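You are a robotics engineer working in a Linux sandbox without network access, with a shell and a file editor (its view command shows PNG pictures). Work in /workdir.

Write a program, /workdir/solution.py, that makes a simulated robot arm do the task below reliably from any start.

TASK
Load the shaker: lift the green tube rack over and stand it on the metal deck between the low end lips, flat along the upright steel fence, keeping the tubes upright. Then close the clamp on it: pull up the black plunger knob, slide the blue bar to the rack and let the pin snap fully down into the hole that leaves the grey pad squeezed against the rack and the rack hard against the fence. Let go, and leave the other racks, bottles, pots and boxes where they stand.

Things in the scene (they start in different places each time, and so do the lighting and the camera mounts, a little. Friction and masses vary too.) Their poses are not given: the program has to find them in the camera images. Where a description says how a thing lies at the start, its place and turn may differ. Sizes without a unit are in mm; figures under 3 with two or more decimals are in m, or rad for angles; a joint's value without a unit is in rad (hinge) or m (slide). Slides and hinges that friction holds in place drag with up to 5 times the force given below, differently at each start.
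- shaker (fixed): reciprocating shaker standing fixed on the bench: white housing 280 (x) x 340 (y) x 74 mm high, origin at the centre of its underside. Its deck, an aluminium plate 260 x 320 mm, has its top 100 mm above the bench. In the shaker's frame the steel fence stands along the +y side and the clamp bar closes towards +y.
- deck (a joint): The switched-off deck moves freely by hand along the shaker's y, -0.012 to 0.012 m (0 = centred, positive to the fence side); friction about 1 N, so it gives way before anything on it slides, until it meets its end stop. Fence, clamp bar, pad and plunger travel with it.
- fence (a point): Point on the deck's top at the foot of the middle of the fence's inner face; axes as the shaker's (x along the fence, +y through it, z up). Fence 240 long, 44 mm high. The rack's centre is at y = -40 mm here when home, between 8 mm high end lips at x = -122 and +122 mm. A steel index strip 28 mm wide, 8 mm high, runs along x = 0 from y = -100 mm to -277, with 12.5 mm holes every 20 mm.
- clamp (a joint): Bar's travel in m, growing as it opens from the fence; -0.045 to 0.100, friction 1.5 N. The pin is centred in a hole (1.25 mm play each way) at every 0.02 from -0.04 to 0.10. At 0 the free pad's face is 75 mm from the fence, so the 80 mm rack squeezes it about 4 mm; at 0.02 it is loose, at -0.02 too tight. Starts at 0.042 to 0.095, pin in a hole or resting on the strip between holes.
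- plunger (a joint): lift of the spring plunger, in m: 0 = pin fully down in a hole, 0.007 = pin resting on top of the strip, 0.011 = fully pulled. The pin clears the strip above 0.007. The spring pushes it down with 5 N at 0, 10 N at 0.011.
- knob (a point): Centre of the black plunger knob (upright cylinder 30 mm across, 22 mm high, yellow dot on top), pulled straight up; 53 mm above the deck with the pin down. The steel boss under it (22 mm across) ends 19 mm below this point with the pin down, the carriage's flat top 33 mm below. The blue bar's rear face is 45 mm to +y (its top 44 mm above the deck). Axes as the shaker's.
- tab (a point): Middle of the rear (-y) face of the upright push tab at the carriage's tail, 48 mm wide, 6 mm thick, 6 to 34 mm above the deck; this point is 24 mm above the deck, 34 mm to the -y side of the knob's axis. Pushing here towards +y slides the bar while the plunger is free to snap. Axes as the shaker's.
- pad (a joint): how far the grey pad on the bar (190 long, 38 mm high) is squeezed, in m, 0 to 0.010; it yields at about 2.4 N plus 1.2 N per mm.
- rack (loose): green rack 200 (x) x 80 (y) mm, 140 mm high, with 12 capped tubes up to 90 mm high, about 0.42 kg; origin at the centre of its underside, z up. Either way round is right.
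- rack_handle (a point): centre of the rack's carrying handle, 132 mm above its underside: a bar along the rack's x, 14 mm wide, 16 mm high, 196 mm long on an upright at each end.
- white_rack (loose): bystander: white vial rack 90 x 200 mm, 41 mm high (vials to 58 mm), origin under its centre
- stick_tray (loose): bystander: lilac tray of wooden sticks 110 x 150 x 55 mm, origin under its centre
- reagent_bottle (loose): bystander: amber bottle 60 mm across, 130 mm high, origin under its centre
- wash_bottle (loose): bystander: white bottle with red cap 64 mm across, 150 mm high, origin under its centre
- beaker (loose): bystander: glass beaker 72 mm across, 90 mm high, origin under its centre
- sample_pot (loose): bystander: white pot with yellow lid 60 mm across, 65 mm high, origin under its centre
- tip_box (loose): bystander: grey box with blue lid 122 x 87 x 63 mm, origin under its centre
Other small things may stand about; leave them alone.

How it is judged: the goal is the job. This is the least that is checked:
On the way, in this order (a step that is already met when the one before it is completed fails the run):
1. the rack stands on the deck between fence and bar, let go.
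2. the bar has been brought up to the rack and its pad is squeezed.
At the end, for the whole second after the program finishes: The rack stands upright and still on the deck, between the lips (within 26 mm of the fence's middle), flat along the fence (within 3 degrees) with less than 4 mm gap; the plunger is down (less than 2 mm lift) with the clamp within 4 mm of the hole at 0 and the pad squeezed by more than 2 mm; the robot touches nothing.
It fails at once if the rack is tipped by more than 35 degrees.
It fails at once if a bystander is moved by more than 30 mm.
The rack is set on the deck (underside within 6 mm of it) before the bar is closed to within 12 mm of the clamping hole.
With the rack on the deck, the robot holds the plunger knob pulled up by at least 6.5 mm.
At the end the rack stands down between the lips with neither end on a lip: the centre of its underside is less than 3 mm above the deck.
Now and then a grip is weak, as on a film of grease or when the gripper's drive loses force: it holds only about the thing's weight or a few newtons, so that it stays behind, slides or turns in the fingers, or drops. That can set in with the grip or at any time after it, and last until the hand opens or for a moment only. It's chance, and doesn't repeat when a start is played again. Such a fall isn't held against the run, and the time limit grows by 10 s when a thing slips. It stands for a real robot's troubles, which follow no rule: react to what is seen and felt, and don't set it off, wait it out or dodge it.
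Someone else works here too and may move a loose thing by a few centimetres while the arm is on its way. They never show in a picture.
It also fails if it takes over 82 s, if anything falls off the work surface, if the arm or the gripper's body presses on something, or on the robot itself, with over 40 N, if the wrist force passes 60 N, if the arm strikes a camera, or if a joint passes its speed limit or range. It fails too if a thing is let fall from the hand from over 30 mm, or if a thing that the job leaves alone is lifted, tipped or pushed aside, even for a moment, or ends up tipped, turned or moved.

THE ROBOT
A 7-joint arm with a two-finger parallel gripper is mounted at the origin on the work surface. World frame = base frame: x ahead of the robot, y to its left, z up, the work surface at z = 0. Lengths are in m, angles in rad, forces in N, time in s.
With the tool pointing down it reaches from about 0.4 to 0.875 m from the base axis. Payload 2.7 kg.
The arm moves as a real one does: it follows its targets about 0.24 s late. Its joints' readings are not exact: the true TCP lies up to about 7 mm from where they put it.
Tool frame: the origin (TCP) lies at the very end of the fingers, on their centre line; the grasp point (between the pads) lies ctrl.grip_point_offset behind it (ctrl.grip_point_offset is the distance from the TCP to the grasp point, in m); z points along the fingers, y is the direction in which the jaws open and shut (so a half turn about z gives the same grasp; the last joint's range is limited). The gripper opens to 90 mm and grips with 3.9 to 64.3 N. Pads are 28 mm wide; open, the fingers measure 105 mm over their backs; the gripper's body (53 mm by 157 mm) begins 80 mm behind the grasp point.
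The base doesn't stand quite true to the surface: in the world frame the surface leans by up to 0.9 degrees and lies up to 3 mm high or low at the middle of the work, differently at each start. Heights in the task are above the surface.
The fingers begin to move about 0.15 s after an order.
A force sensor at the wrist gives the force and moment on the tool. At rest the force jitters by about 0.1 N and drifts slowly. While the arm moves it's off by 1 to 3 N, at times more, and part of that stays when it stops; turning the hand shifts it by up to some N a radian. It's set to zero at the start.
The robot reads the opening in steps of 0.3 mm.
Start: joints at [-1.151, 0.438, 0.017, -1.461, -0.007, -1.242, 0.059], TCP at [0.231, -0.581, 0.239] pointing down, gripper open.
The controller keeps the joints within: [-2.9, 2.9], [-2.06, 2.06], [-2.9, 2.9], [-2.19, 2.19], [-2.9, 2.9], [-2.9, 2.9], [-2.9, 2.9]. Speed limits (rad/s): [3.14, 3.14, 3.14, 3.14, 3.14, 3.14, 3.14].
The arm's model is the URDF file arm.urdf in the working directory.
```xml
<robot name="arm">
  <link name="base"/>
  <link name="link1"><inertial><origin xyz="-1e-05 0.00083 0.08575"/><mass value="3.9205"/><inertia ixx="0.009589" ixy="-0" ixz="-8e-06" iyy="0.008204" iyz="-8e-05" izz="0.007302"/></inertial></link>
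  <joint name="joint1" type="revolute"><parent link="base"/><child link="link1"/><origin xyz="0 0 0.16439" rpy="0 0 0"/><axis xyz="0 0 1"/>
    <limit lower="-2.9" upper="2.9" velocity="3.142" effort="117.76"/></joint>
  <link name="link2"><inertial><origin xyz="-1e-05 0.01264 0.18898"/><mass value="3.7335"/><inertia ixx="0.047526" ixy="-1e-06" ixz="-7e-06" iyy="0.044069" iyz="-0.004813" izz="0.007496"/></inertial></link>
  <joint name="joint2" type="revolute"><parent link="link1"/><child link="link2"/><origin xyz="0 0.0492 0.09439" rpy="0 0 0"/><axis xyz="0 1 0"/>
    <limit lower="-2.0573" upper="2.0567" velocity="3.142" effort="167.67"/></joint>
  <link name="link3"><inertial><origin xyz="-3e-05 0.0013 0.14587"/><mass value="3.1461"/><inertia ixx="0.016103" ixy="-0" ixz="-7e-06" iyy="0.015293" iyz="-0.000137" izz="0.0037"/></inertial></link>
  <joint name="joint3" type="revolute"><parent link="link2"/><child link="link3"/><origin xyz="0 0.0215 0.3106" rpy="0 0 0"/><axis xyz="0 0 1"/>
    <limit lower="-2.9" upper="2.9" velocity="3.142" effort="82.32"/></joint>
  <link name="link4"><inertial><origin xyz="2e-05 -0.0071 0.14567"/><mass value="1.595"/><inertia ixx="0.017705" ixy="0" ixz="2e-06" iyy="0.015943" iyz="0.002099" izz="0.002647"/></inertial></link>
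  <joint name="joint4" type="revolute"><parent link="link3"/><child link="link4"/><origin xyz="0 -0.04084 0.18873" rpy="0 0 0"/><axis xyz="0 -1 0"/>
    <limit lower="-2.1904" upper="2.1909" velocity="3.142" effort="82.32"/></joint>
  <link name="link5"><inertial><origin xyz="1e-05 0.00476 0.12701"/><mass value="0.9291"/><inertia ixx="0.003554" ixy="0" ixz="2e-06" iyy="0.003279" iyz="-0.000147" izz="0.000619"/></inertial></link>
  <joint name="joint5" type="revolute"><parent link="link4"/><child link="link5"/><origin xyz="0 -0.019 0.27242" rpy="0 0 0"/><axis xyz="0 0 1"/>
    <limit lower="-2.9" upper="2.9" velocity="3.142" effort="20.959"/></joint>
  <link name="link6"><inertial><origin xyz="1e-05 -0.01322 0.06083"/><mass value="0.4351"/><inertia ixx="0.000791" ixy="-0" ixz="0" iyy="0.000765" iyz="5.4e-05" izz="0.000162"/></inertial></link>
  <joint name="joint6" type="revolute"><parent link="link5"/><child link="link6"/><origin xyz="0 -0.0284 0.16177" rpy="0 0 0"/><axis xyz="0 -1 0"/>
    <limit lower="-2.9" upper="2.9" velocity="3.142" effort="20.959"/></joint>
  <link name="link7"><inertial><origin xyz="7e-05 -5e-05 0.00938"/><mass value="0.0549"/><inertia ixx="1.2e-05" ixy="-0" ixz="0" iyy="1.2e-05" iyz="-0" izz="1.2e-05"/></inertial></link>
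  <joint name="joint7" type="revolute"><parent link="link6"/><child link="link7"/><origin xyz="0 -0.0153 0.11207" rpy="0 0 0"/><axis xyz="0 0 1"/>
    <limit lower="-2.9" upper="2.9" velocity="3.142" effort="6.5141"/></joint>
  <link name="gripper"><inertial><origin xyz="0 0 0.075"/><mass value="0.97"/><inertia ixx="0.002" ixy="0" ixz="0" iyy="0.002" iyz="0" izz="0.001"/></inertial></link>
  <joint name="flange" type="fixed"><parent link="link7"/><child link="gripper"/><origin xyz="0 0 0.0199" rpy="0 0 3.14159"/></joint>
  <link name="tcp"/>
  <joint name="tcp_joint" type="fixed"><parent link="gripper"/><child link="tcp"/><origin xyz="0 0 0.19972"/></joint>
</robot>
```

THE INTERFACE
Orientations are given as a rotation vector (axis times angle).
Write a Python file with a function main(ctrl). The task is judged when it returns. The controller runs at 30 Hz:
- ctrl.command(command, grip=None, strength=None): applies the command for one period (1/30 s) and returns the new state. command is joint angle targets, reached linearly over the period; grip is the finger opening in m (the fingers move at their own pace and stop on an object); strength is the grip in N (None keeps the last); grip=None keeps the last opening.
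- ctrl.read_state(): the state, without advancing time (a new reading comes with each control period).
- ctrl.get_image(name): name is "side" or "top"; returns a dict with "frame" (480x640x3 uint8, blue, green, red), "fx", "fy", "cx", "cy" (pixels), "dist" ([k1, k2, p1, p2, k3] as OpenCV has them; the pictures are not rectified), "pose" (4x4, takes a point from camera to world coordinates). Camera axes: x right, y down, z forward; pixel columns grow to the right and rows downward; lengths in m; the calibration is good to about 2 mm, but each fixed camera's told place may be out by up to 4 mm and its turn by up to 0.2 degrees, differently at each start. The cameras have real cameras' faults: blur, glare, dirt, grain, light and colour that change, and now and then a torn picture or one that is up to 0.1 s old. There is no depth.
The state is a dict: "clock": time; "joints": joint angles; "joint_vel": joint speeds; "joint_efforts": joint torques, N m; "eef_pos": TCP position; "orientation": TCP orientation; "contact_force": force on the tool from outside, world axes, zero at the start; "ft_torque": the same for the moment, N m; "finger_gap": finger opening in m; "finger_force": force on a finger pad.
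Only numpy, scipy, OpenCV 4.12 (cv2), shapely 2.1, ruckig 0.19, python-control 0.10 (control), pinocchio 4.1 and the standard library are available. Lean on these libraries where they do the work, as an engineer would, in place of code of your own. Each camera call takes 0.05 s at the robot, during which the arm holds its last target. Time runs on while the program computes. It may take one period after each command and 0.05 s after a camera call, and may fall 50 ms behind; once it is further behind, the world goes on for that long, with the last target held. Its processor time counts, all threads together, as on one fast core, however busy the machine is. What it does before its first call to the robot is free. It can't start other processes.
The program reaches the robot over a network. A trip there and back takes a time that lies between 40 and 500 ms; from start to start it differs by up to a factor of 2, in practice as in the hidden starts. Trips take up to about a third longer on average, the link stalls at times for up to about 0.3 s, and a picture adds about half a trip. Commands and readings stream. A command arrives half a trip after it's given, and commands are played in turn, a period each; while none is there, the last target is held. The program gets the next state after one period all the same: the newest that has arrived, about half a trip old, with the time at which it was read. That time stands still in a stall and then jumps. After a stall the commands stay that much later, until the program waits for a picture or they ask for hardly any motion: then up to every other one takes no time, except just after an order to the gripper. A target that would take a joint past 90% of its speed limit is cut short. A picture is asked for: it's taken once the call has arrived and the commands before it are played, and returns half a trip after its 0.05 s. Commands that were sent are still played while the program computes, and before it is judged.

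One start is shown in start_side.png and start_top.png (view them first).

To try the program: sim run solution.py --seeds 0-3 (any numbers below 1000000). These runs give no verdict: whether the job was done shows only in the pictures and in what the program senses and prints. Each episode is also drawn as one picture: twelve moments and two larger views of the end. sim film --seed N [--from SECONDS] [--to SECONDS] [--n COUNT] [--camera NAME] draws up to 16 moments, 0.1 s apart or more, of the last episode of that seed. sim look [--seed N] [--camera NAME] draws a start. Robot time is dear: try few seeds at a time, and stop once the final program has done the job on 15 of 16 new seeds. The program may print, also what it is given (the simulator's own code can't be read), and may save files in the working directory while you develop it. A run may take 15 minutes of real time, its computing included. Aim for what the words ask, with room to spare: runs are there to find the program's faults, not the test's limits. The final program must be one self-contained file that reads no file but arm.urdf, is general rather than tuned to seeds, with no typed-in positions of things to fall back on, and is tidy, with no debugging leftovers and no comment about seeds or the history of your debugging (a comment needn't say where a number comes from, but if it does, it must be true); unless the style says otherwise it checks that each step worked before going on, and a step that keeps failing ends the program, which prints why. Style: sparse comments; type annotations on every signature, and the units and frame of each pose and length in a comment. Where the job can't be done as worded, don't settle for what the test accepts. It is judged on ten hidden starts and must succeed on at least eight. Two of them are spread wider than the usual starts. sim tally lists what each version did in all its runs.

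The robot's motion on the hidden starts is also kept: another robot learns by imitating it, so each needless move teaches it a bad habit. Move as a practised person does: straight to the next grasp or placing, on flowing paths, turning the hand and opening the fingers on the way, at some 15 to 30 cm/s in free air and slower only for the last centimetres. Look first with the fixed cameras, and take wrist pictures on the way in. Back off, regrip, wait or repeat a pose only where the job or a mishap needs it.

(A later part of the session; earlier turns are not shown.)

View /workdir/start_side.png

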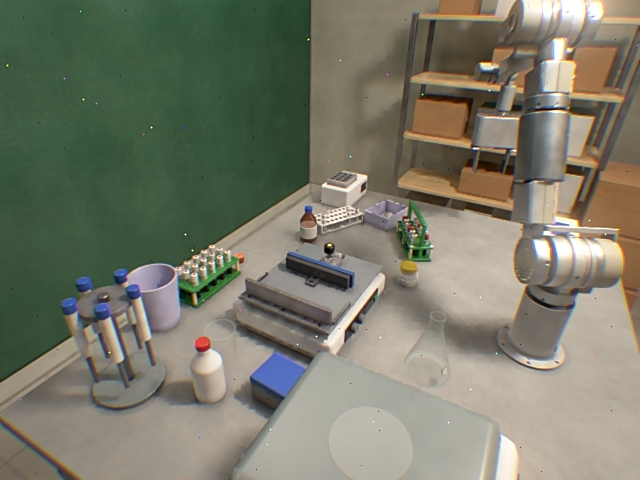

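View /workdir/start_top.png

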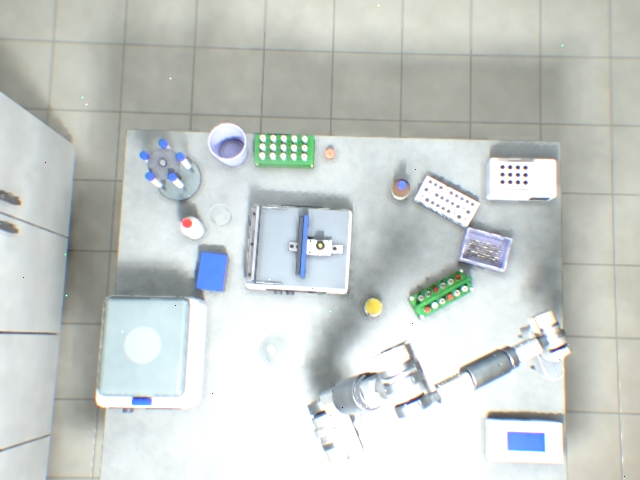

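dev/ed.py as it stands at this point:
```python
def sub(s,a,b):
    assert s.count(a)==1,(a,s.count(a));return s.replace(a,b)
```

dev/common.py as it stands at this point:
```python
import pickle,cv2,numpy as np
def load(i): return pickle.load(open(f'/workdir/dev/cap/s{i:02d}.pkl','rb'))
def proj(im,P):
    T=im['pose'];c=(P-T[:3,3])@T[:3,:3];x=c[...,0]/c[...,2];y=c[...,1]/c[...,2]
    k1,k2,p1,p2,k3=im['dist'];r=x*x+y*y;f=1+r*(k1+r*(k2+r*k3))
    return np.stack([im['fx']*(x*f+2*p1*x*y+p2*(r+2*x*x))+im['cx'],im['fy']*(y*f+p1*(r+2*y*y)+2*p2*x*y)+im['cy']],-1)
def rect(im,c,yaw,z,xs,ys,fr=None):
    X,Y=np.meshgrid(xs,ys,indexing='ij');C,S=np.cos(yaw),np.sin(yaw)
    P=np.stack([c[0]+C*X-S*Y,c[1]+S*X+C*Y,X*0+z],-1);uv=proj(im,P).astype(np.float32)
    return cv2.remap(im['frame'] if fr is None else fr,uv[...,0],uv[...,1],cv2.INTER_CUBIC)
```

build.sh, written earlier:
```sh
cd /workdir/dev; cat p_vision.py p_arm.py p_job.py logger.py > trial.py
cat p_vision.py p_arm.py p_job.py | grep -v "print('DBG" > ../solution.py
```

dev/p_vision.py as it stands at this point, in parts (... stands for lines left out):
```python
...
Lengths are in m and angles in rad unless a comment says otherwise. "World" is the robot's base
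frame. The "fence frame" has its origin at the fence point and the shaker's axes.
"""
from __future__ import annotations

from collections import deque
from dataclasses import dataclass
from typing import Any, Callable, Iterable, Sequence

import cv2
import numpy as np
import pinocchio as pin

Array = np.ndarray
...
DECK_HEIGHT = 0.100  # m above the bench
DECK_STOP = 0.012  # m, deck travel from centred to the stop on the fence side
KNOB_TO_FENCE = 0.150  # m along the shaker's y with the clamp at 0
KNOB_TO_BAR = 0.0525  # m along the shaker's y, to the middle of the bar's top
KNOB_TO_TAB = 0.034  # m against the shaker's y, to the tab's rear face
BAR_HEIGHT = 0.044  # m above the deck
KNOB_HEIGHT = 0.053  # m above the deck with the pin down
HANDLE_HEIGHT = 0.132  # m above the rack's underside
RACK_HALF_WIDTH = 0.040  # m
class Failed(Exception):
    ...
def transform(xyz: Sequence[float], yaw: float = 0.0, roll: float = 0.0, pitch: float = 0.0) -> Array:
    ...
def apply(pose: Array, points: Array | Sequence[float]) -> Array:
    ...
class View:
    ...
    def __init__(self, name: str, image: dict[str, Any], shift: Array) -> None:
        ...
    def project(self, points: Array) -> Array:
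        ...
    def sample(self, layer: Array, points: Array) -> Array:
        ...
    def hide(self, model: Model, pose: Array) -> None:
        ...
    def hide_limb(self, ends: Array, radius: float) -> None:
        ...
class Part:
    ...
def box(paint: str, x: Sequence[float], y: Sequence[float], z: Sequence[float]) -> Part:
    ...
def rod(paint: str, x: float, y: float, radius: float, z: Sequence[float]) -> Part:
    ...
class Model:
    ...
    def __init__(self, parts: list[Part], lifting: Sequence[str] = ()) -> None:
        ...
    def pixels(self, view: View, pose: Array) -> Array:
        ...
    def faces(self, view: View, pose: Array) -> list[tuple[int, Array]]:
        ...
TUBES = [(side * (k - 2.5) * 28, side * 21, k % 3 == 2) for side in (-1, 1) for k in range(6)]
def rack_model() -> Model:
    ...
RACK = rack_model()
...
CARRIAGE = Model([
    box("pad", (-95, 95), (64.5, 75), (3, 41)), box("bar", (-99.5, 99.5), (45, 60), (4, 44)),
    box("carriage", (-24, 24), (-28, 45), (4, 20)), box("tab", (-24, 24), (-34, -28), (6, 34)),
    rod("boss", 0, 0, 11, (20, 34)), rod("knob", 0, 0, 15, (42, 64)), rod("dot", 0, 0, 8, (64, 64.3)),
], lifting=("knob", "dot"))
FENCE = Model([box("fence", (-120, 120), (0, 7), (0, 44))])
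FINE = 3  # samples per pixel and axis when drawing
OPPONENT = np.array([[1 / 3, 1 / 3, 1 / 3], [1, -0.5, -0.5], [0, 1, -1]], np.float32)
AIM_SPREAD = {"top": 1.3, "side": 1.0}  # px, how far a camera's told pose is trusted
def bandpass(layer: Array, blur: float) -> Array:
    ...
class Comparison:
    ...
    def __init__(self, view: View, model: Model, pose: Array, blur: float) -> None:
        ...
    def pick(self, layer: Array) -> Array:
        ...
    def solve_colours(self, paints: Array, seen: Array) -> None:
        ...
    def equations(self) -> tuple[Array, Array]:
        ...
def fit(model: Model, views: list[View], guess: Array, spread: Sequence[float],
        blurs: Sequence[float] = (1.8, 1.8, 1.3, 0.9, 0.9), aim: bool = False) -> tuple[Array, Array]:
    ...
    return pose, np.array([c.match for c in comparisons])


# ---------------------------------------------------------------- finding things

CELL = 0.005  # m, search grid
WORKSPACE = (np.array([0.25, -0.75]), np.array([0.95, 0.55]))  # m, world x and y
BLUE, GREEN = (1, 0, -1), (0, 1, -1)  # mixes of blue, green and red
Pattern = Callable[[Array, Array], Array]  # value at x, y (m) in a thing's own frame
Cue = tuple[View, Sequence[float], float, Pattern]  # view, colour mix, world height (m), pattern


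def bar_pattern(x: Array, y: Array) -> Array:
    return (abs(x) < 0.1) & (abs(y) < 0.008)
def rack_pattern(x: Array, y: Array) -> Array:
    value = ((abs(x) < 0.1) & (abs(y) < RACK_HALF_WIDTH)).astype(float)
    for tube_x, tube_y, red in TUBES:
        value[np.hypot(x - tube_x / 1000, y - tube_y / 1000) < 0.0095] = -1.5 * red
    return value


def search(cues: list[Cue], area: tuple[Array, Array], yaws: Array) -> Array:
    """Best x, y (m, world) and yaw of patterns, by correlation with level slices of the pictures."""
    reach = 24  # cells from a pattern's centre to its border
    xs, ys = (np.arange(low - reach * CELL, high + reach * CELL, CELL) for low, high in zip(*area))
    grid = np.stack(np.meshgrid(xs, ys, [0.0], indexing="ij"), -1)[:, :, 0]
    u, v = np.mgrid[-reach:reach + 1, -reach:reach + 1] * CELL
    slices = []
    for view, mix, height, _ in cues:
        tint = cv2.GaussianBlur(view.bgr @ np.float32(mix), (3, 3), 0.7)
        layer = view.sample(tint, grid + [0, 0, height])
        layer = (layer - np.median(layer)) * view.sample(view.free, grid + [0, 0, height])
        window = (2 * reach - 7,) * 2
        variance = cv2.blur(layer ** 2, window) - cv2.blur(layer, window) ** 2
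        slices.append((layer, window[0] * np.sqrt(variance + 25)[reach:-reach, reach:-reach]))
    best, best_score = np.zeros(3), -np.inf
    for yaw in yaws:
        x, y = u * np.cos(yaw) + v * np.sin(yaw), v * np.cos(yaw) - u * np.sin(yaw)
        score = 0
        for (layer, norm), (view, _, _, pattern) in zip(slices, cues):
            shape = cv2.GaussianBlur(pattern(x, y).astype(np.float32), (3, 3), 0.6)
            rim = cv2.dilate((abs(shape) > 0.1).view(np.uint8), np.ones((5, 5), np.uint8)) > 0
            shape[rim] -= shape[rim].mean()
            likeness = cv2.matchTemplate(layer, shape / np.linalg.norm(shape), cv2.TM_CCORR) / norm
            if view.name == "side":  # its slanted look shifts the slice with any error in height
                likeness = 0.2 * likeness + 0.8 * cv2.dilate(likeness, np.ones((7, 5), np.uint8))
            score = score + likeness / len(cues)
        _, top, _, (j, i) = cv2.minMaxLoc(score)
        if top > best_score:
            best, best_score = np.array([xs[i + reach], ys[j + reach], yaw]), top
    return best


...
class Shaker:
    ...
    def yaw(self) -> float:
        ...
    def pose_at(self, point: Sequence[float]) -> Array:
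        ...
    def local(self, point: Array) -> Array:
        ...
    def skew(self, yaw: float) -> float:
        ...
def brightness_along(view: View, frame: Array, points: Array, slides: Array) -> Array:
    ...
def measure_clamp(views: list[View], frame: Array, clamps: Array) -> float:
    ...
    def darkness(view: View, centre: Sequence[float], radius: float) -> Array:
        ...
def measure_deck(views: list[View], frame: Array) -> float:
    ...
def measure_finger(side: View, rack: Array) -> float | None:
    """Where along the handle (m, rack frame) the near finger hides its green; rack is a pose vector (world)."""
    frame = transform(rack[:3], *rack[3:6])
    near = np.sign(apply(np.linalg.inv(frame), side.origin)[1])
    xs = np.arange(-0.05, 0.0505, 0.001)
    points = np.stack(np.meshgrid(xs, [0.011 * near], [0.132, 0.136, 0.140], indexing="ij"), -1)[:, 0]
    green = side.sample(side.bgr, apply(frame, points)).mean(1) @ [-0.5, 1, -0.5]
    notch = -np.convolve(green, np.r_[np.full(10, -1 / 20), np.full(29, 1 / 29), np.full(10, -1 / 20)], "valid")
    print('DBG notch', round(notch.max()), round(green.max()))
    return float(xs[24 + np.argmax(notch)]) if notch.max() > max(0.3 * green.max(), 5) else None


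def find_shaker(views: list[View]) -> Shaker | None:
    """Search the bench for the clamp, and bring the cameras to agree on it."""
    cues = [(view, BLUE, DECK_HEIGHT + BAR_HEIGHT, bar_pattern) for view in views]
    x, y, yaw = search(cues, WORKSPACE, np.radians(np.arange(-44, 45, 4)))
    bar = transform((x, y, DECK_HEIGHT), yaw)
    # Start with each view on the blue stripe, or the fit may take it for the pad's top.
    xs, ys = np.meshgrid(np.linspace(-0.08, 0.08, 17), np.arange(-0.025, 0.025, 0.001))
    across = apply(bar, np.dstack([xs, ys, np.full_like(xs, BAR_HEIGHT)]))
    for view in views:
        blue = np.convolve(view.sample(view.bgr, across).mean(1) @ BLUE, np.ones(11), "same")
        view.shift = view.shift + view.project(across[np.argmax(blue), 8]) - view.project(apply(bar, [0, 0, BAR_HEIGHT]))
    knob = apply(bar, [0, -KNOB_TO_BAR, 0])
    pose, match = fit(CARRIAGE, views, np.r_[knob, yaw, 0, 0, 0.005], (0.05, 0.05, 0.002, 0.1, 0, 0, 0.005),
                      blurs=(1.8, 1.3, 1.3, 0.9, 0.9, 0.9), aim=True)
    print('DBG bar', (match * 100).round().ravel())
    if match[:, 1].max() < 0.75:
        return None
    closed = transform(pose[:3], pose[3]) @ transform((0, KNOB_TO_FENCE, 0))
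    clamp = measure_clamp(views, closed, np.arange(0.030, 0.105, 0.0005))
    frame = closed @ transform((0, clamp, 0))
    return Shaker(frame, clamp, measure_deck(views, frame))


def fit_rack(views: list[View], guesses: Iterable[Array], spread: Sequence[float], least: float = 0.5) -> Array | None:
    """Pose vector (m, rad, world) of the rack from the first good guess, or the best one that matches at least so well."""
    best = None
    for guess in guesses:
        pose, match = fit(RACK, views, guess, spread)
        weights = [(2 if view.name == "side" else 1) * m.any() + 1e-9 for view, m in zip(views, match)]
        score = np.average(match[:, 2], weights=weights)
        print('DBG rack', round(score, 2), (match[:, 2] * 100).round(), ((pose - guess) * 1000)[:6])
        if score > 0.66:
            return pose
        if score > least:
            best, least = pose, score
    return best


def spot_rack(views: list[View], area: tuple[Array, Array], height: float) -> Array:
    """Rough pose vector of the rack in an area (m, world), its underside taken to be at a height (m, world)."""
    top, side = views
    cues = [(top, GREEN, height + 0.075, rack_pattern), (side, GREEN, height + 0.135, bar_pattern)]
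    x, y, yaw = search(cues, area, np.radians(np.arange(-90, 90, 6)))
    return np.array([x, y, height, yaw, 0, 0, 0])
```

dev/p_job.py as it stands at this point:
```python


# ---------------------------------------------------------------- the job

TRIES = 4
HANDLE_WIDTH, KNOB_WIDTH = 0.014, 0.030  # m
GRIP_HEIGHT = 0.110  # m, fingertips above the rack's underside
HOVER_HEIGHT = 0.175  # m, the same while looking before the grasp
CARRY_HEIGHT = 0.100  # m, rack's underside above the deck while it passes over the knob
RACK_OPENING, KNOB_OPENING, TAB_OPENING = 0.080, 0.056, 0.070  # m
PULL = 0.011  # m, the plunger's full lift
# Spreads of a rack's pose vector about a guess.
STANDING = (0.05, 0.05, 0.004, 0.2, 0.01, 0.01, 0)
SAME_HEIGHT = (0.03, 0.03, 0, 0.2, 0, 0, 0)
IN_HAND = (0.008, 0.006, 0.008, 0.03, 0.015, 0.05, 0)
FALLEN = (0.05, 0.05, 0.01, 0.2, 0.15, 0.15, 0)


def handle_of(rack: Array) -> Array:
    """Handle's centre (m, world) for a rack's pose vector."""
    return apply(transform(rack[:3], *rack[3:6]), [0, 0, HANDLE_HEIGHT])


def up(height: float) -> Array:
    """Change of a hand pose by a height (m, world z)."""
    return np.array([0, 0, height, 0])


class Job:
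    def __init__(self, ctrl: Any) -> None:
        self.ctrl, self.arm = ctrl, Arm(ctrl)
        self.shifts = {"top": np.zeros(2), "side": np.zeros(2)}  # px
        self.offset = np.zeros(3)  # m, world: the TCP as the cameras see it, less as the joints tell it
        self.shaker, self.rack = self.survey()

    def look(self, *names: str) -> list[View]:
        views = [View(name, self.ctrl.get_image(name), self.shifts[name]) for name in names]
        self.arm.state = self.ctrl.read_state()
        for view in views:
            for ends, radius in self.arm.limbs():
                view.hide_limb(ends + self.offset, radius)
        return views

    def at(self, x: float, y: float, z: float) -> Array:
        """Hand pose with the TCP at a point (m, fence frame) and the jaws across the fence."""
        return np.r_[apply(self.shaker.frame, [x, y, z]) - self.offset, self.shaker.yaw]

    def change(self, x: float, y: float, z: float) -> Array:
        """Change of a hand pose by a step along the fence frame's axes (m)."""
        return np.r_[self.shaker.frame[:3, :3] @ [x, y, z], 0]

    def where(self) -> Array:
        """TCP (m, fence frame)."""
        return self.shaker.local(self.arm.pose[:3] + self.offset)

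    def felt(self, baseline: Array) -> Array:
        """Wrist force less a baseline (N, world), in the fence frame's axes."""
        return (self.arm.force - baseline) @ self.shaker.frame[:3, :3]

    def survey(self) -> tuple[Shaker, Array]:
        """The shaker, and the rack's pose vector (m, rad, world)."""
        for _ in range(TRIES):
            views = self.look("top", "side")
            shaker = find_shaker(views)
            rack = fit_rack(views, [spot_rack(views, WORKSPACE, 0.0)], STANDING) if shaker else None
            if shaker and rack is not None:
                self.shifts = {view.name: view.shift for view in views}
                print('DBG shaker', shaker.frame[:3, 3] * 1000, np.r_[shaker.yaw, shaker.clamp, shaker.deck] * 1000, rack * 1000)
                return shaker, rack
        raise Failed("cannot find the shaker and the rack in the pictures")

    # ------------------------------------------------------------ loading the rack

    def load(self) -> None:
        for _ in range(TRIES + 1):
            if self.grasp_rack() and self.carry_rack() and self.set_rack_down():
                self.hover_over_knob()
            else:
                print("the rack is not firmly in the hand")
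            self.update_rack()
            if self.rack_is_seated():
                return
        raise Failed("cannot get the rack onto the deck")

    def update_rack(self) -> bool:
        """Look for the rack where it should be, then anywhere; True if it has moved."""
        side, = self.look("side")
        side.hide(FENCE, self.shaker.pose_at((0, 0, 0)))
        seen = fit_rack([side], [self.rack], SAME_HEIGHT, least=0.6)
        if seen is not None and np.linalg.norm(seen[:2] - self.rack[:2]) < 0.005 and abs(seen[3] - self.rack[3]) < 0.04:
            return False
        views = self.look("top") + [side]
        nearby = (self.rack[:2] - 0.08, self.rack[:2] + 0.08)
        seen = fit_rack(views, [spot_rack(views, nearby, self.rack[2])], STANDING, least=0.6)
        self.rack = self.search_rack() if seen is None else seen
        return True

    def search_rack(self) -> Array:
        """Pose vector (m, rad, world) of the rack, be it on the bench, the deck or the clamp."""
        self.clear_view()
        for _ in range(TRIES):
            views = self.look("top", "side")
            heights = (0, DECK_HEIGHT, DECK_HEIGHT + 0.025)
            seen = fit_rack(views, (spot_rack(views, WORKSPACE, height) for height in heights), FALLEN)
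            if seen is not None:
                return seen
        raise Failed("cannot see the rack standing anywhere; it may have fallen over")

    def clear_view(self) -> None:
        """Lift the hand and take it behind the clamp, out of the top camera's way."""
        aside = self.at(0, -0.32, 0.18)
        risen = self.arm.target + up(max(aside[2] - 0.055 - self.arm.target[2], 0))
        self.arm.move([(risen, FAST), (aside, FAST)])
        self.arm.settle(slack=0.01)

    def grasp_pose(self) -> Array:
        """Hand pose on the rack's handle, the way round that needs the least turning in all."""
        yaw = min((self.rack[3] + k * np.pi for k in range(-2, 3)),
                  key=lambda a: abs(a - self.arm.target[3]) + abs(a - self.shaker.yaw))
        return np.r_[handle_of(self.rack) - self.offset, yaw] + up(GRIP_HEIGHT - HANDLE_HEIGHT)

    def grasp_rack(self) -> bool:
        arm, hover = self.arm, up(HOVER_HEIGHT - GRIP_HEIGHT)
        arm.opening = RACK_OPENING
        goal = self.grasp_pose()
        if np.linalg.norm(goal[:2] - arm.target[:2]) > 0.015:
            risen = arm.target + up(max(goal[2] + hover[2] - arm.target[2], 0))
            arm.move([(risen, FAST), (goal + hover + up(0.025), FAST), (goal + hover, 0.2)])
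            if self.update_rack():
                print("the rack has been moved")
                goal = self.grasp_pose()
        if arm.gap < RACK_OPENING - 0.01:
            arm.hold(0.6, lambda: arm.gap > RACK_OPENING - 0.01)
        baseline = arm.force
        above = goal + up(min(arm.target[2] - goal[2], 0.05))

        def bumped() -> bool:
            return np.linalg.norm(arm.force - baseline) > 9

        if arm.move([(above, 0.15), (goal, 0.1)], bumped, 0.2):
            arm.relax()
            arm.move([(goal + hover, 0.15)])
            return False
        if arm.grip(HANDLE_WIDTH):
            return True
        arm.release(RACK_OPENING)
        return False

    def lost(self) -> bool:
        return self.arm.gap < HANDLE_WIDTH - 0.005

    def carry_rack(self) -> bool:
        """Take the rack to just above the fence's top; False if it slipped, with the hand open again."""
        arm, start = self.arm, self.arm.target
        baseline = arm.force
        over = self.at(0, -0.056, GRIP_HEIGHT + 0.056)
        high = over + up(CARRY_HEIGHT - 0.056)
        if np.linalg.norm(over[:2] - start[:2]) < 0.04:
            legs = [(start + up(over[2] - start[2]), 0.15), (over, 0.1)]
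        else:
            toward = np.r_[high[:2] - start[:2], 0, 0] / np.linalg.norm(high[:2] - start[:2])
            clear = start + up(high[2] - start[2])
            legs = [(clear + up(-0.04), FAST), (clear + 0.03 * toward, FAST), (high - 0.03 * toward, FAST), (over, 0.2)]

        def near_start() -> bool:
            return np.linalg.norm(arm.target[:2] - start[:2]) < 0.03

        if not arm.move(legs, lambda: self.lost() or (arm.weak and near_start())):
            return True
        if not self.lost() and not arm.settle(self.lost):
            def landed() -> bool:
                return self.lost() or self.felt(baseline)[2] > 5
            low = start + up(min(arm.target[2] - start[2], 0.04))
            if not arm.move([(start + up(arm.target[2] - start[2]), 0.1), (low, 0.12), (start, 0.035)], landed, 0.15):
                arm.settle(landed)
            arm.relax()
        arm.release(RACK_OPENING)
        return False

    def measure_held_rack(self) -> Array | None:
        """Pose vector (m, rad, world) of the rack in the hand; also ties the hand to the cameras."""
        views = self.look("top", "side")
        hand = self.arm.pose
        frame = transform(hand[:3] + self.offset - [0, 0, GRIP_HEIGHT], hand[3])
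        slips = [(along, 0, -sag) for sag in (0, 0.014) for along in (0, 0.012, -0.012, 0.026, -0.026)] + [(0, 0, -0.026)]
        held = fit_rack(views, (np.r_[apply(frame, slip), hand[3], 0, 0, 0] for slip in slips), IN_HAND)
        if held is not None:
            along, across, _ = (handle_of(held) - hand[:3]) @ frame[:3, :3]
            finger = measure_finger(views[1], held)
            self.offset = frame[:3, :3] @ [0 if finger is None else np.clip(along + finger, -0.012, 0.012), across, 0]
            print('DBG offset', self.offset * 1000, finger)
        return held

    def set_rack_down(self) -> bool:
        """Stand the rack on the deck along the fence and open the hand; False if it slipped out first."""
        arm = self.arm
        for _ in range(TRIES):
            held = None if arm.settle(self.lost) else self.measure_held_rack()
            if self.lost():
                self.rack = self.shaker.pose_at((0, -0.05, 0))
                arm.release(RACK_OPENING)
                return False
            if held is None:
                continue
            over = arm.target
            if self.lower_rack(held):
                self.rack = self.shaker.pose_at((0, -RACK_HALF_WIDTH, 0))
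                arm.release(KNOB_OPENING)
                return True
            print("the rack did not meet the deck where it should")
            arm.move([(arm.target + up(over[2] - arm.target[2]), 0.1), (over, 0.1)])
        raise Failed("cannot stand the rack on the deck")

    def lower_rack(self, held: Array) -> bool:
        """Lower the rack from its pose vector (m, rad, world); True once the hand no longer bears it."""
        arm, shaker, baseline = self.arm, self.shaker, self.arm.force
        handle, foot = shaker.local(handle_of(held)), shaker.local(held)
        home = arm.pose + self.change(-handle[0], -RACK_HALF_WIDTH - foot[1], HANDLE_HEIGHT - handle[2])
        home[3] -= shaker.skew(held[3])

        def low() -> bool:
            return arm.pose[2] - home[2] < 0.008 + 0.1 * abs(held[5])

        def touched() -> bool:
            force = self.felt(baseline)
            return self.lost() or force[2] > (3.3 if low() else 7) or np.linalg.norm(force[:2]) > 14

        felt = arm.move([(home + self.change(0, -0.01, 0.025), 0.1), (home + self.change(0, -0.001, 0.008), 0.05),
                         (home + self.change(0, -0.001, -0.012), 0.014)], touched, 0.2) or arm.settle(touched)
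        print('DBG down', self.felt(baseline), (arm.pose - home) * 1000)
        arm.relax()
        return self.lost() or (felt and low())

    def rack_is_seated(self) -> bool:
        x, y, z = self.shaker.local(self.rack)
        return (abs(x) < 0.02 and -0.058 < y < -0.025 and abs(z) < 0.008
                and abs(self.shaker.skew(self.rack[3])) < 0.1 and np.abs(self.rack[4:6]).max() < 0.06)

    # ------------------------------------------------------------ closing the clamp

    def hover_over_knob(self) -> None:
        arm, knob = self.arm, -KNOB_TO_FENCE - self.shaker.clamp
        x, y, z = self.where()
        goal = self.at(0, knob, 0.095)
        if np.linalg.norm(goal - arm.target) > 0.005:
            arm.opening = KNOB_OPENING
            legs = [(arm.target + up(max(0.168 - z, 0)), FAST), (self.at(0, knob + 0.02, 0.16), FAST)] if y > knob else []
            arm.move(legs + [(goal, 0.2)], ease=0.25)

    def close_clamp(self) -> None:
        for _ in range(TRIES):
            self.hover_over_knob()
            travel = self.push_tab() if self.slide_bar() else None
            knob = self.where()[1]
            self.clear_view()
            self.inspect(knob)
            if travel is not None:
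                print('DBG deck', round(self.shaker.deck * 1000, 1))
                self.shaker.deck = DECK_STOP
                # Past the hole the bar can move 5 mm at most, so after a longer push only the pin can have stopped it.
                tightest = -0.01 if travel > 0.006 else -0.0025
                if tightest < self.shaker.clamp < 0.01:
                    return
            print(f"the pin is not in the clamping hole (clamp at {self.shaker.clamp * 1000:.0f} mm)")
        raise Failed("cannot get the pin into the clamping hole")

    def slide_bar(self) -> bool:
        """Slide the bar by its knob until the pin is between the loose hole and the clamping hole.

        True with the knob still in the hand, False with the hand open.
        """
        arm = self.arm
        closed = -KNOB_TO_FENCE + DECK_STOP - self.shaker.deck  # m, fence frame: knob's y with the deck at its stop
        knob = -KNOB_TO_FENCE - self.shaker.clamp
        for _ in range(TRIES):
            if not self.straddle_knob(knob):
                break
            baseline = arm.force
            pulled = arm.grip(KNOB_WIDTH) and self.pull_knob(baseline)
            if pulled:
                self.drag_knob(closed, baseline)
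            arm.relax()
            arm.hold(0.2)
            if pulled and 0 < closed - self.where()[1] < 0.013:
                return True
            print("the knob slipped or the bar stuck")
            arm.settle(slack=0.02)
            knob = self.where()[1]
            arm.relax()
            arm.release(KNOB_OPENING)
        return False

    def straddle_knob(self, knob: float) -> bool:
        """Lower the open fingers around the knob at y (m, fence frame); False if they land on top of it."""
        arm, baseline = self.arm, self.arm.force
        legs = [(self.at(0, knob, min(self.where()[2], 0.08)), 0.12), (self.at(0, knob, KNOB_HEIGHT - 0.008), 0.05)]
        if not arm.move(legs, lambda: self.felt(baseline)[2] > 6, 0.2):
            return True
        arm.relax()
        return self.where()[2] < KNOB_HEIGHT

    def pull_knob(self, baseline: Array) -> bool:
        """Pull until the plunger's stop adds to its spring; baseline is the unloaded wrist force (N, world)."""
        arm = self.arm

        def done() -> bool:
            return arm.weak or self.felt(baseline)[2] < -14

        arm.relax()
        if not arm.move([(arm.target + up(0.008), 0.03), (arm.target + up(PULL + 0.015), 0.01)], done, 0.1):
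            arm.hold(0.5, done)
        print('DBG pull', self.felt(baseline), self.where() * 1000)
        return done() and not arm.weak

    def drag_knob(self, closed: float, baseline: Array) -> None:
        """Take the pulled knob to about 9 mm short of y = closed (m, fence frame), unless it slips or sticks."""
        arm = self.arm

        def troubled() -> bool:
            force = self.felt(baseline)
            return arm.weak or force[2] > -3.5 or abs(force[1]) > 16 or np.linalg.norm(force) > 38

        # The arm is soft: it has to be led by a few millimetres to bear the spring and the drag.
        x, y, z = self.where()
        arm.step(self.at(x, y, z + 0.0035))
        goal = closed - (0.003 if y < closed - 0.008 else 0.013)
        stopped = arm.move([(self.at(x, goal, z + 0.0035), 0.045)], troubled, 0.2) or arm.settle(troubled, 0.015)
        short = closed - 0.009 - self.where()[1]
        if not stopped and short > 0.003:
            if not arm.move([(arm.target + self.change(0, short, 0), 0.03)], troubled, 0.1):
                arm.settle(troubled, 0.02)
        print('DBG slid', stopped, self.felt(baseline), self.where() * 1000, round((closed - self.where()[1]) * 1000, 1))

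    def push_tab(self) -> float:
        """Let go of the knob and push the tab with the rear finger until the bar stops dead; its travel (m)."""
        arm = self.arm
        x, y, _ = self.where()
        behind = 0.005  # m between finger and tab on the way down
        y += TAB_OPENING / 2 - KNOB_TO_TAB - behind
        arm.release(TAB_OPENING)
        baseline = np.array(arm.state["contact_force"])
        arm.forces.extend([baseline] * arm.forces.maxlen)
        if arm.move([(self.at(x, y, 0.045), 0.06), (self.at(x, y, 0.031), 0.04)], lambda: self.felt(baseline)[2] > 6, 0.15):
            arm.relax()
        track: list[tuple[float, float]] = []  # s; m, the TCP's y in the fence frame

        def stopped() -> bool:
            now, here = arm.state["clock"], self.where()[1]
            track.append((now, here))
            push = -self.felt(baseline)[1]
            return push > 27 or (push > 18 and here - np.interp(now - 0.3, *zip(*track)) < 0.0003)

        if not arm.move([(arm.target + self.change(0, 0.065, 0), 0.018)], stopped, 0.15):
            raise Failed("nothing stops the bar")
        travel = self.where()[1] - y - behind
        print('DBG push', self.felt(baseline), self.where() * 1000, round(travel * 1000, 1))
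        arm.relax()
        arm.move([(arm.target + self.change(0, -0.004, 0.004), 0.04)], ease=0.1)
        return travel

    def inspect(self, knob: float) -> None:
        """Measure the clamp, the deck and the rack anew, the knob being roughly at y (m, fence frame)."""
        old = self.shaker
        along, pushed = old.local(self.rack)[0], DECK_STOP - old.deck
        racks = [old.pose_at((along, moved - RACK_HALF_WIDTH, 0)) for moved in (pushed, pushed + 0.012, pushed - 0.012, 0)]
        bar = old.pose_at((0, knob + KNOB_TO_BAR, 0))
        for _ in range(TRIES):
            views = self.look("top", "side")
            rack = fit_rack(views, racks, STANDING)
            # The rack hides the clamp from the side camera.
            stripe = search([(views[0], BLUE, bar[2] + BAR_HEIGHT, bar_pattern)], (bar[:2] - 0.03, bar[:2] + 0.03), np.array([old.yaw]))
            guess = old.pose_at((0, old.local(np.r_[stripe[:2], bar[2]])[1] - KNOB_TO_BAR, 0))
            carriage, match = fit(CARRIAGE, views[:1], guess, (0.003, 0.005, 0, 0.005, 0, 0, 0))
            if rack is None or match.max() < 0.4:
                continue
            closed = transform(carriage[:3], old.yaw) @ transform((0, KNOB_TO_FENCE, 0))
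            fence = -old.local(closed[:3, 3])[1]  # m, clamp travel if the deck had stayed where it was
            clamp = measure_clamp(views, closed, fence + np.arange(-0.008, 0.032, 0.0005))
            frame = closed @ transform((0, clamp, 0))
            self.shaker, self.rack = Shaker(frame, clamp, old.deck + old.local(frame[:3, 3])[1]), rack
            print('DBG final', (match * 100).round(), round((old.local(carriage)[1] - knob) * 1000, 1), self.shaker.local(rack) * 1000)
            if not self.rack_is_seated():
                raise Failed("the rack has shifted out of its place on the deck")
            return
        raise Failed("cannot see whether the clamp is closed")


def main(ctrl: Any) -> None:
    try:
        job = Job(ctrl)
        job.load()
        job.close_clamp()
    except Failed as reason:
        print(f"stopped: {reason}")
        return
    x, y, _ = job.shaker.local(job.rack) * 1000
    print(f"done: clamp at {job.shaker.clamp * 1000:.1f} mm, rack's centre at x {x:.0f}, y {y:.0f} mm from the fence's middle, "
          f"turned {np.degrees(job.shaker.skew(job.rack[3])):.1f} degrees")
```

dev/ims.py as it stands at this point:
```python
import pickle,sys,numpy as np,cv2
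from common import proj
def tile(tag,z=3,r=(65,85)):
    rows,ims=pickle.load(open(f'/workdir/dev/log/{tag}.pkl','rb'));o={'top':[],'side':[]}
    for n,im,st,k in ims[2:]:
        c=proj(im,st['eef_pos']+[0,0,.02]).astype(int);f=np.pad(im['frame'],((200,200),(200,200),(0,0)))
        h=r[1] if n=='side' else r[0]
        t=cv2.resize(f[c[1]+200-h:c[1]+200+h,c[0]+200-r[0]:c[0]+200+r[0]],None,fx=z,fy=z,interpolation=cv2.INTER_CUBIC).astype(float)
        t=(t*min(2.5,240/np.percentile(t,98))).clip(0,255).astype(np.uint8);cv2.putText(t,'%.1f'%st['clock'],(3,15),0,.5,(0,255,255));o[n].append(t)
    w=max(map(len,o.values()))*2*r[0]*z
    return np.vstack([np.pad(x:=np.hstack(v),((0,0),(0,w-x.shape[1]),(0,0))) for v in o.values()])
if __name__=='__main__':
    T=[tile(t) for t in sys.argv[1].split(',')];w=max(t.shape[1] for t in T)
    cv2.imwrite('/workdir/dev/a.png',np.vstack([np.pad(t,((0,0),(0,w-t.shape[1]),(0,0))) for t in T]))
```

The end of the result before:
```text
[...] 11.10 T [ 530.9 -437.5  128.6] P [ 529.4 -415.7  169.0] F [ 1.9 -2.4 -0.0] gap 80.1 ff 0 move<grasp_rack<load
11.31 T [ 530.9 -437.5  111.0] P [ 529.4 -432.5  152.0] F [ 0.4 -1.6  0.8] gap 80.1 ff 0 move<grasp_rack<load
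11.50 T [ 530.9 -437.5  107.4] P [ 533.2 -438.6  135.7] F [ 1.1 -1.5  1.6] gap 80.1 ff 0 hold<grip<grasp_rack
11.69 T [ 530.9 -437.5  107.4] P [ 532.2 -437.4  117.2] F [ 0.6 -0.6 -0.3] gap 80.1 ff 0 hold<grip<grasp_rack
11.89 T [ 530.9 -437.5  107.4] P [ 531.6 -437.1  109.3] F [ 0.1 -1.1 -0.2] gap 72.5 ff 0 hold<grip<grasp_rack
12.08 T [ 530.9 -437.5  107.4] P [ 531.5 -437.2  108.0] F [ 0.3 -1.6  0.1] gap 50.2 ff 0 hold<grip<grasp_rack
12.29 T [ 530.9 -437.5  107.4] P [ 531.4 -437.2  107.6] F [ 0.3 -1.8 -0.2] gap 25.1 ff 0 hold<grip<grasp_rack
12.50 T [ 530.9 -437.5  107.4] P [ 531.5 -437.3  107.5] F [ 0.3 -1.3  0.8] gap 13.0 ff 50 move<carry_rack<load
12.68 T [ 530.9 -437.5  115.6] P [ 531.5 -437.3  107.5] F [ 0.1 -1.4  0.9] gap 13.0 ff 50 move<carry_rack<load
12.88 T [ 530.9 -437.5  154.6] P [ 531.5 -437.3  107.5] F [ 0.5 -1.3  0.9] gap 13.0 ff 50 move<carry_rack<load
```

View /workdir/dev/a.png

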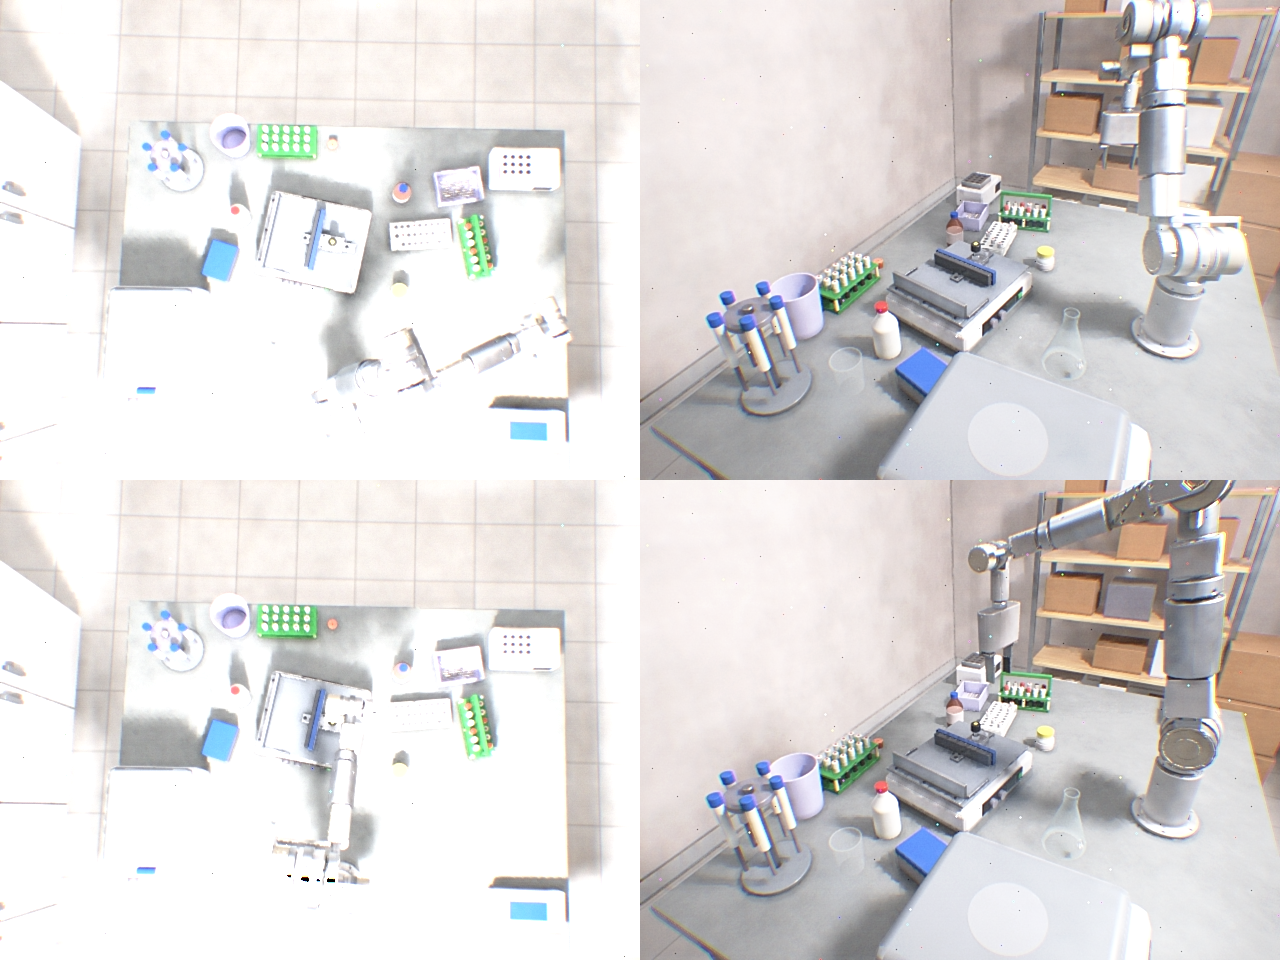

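```bash
cd /workdir/dev; python - <<'E'
from ed import sub
s=open('p_vision.py').read()
s=sub(s,"Iterable, Sequence","Iterable, Iterator, Sequence")
s=sub(s,"(1, 0, -1), (0, 1, -1)  #","(1, 0, -1), (-0.5, 1, -0.5)  #")
s=sub(s,".mean(1) @ [-0.5, 1, -0.5]",".mean(1) @ GREEN")
s=sub(s,'''yaws: Array) -> Array:
    """Best x, y (m, world) and yaw of patterns, by correlation with level slices of the pictures."""''','''yaws: Array, count: int = 1) -> Iterator[Array]:
    """Likeliest x, y (m, world) and yaw of patterns, by correlation with level slices of the pictures."""''')
s=sub(s,"    best, best_score = np.zeros(3), -np.inf\n","    scores = []\n")
s=sub(s,'''        _, top, _, (j, i) = cv2.minMaxLoc(score)
        if top > best_score:
            best, best_score = np.array([xs[i + reach], ys[j + reach], yaw]), top
    return best
''','''        scores.append(score)
    best = np.max(scores, 0)
    for _ in range(count):
        j, i = cv2.minMaxLoc(best)[3]
        print('DBG peak', round(best[i, j], 2), round(xs[i + reach], 3), round(ys[j + reach], 3))
        yield np.array([xs[i + reach], ys[j + reach], yaws[np.argmax([score[i, j] for score in scores])]])
        cv2.circle(best, (j, i), 3, -1, -1)
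''')
s=sub(s,"    x, y, yaw = search(cues, WORKSPACE, np.radians(np.arange(-44, 45, 4)))","    x, y, yaw = next(search(cues, WORKSPACE, np.radians(np.arange(-44, 45, 4))))")
s=s[:s.index("def spot_rack")]+'''def spot_rack(views: list[View], area: tuple[Array, Array], heights: Sequence[float]) -> Iterator[Array]:
    """Rough pose vectors of the rack in an area (m, world), for each height (m, world) of its underside."""
    top, side = views
    for height in heights:
        cues = [(top, GREEN, height + 0.075, rack_pattern), (side, GREEN, height + 0.135, bar_pattern)]
        for x, y, yaw in search(cues, area, np.radians(np.arange(-90, 90, 6)), 3):
            yield np.array([x, y, height, yaw, 0, 0, 0])
'''
s=sub(s,'''        score = np.average(match[:, 2], weights=weights)
''','''        handle = apply(transform(pose[:3], *pose[3:6]), [[(x, 0, HANDLE_HEIGHT) for x in np.linspace(-0.09, 0.09, 19)]])
        green = max(np.median(view.sample(view.bgr, handle) @ GREEN) for view in views) > 5
        score = np.average(match[:, 2], weights=weights) if green else 0
''')
open('p_vision.py','w').write(s)
s=open('p_job.py').read()
s=sub(s,"[spot_rack(views, WORKSPACE, 0.0)]","spot_rack(views, WORKSPACE, [0])")
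s=sub(s,"[spot_rack(views, nearby, self.rack[2])], STANDING, least=0.6","spot_rack(views, nearby, [self.rack[2]]), STANDING, least=0.55")
s=sub(s,'''            heights = (0, DECK_HEIGHT, DECK_HEIGHT + 0.025)
            seen = fit_rack(views, (spot_rack(views, WORKSPACE, height) for height in heights), FALLEN)''','''            seen = fit_rack(views, spot_rack(views, WORKSPACE, (0, DECK_HEIGHT, DECK_HEIGHT + 0.025)), FALLEN)''')
s=sub(s,'''        self.clear_view()
        for _ in range(TRIES):
''','''        self.clear_view()
        for _ in range(2):
''')
s=sub(s,'''            stripe = search([(views[0], BLUE, bar[2] + BAR_HEIGHT, bar_pattern)], (bar[:2] - 0.03, bar[:2] + 0.03), np.array([old.yaw]))
''','''            cue = (views[0], BLUE, bar[2] + BAR_HEIGHT, bar_pattern)
            stripe = next(search([cue], (bar[:2] - 0.03, bar[:2] + 0.03), np.array([old.yaw])))
''')
a=s.index("        goal = self.grasp_pose()\n        if np");b=s.index("        if arm.gap < RACK_OPENING")
s=s[:a]+'''        goal = self.grasp_pose()
        for near in (0.015, 0.06):  # m from which the hand goes straight down to the handle
            if np.linalg.norm(goal[:2] - arm.target[:2]) > near:
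                risen = arm.target + up(max(goal[2] + hover[2] - arm.target[2], 0))
                arm.move([(risen, FAST), (goal + hover + up(0.025), FAST), (goal + hover, 0.2)])
                if self.update_rack():
                    print("the rack has been moved")
                    goal = self.grasp_pose()
'''+s[b:]
open('p_job.py','w').write(s)
E
sh build.sh; cat > t12.py <<'E'
from common import *;import trial as S;from trial import *;import glob
np.set_printoptions(precision=2,suppress=True,linewidth=200)
out=[];S.print=lambda *a:out.append(a)
sets=[[load(i)[n][0] for n in('top','side')] for i in range(16)]+[[x[1] for x in pickle.load(open(f'log/{t}.pkl','rb'))[1][:2]] for t in(22834599,22978126,22989190,22977861,22977343)]
for ims in sets:
    V=[View(n,im,np.zeros(2)) for n,im in zip(('top','side'),ims)];s=find_shaker(V);c=list(spot_rack(V,WORKSPACE,[0]));r=fit_rack(V,c,STANDING)
    out2=[];S.print=lambda *a:out2.append(a);cues=[(V[0],GREEN,.075,rack_pattern),(V[1],GREEN,.135,bar_pattern)];list(search(cues,WORKSPACE,np.radians(np.arange(-90,90,6)),60));cues=[(v,BLUE,.144,bar_pattern) for v in V];o3=len(out2);list(search(cues,WORKSPACE,np.radians(np.arange(-44,45,4)),60));S.print=lambda *a:out.append(a)
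    far=lambda L:next(a[1:] for a in L if np.hypot(a[2]-L[0][2],a[3]-L[0][3])>.12)
    print(r[:2],[a[1] for a in out if a[0]=='DBG rack'],'rack',out2[0][1],np.array(far(out2[:o3])),'bar',out2[o3][1],np.array(far(out2[o3:])));out.clear()
for tag,t in((21835623,2.8),(21835360,2.0),(22909591,3.2),(22195654,3.5),(22905221,2.7),(22537067,2.0),(22834599,2.0),(22977343,2.1)):
    rows,ims=pickle.load(open(f'log/{tag}.pkl','rb'));T=np.array([r[0]['clock'] for r in rows]);P=np.array([r[0]['eef_pos'] for r in rows]);h=rows[ims[2][3]-1][1][:3]-[0,0,.043]
    p=np.array([np.interp(t,T,a) for a in P.T]);print(tag,t,(p-h)*100,np.linalg.norm(p-h).round(3),'look',ims[2][2]['clock'],np.linalg.norm(ims[2][2]['eef_pos']-h).round(3),np.linalg.norm(rows[ims[2][3]-1][0]['eef_pos']-h).round(3))
E
OPENBLAS_NUM_THREADS=1 python t12.py
```

```text
[ 0.54 -0.29] [np.float64(0.86)] rack 0.54 [ 0.26  0.52 -0.16] bar 0.63 [0.29 0.43 0.11]
[ 0.58 -0.2 ] [np.float64(0.88)] rack 0.48 [ 0.23  0.47 -0.12] bar 0.56 [0.3  0.82 0.53]
[ 0.48 -0.27] [np.float64(0.88)] rack 0.65 [ 0.37  0.44 -0.15] bar 0.58 [0.29 0.66 0.09]
[ 0.55 -0.33] [np.float64(0.85)] rack 0.46 [ 0.2   0.44 -0.23] bar 0.62 [ 0.25  0.55 -0.33]
[ 0.51 -0.39] [np.float64(0.81)] rack 0.47 [ 0.27  0.48 -0.27] bar 0.63 [0.31 0.7  0.05]
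[ 0.55 -0.4 ] [np.float64(0.79)] rack 0.51 [ 0.23  0.47 -0.28] bar 0.64 [0.29 0.71 0.06]
[ 0.43 -0.22] [np.float64(0.79)] rack 0.55 [ 0.26  0.39 -0.1 ] bar 0.56 [0.26 0.45 0.1 ]
[ 0.47 -0.19] [np.float64(0.83)] rack 0.56 [ 0.22  0.47 -0.07] bar 0.66 [0.34 0.45 0.13]
[ 0.57 -0.21] [np.float64(0.82)] rack 0.47 [0.2  0.83 0.2 ] bar 0.58 [0.26 0.68 0.12]
[ 0.57 -0.37] [np.float64(0.84)] rack 0.41 [ 0.27  0.47 -0.28] bar 0.58 [0.27 0.71 0.08]
[ 0.44 -0.43] [np.float64(0.78)] rack 0.36 [ 0.21  0.37 -0.16] bar 0.62 [0.29 0.25 0.48]
[ 0.41 -0.27] [np.float64(0.7)] rack 0.5 [0.19 0.49 0.42] bar 0.62 [0.25 0.41 0.12]
[ 0.51 -0.45] [np.float64(0.68)] rack 0.35 [0.19 0.83 0.2 ] bar 0.55 [ 0.37  0.51 -0.45]
[ 0.43 -0.22] [np.float64(0.75)] rack 0.56 [0.21 0.83 0.2 ] bar 0.58 [0.32 0.61 0.27]
[ 0.42 -0.38] [np.float64(0.82)] rack 0.51 [ 0.23  0.38 -0.16] bar 0.56 [0.33 0.58 0.24]
[ 0.46 -0.25] [np.float64(0.84)] rack 0.46 [ 0.22  0.51 -0.12] bar 0.57 [0.38 0.61 0.26]
[ 0.39 -0.32] [np.float64(0.71)] rack 0.56 [ 0.21  0.41 -0.2 ] bar 0.61 [0.29 0.68 0.04]
[ 0.33 -0.37] [np.float64(0.78)] rack 0.46 [ 0.25  0.36 -0.21] bar 0.63 [0.29 0.25 0.48]
[ 0.53 -0.44] [np.float64(0.8)] rack 0.33 [ 0.22  0.42 -0.38] bar 0.62 [0.32 0.41 0.12]
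[ 0.55 -0.29] [np.float64(0.86)] rack 0.44 [ 0.21  0.59 -0.17] bar 0.65 [0.3  0.43 0.12]
[ 0.41 -0.27] [np.float64(0.72)] rack 0.42 [ 0.2   0.31 -0.2 ] bar 0.56 [ 0.28  0.7  -0.13]
21835623 2.8 [-1.62 -0.97  6.43] 0.067 look 3.0583 0.047 0.064
21835360 2.0 [-12.81 -16.14   8.99] 0.225 look 2.9667 0.05 0.071
22909591 3.2 [-2.77 -3.    6.59] 0.078 look 3.425 0.048 0.089
22195654 3.5 [-2.65 -2.73  6.36] 0.074 look 3.6417 0.049 0.091
22905221 2.7 [-2.05 -1.23  6.81] 0.072 look 3.0167 0.046 0.07
22537067 2.0 [ -8.37 -15.74   8.41] 0.197 look 2.8667 0.049 0.065
22834599 2.0 [ -7.76 -13.4    8.43] 0.176 look 2.7917 0.05 0.07
22977343 2.1 [ -8.76 -15.25   8.73] 0.196 look 3.1083 0.049 0.082
```

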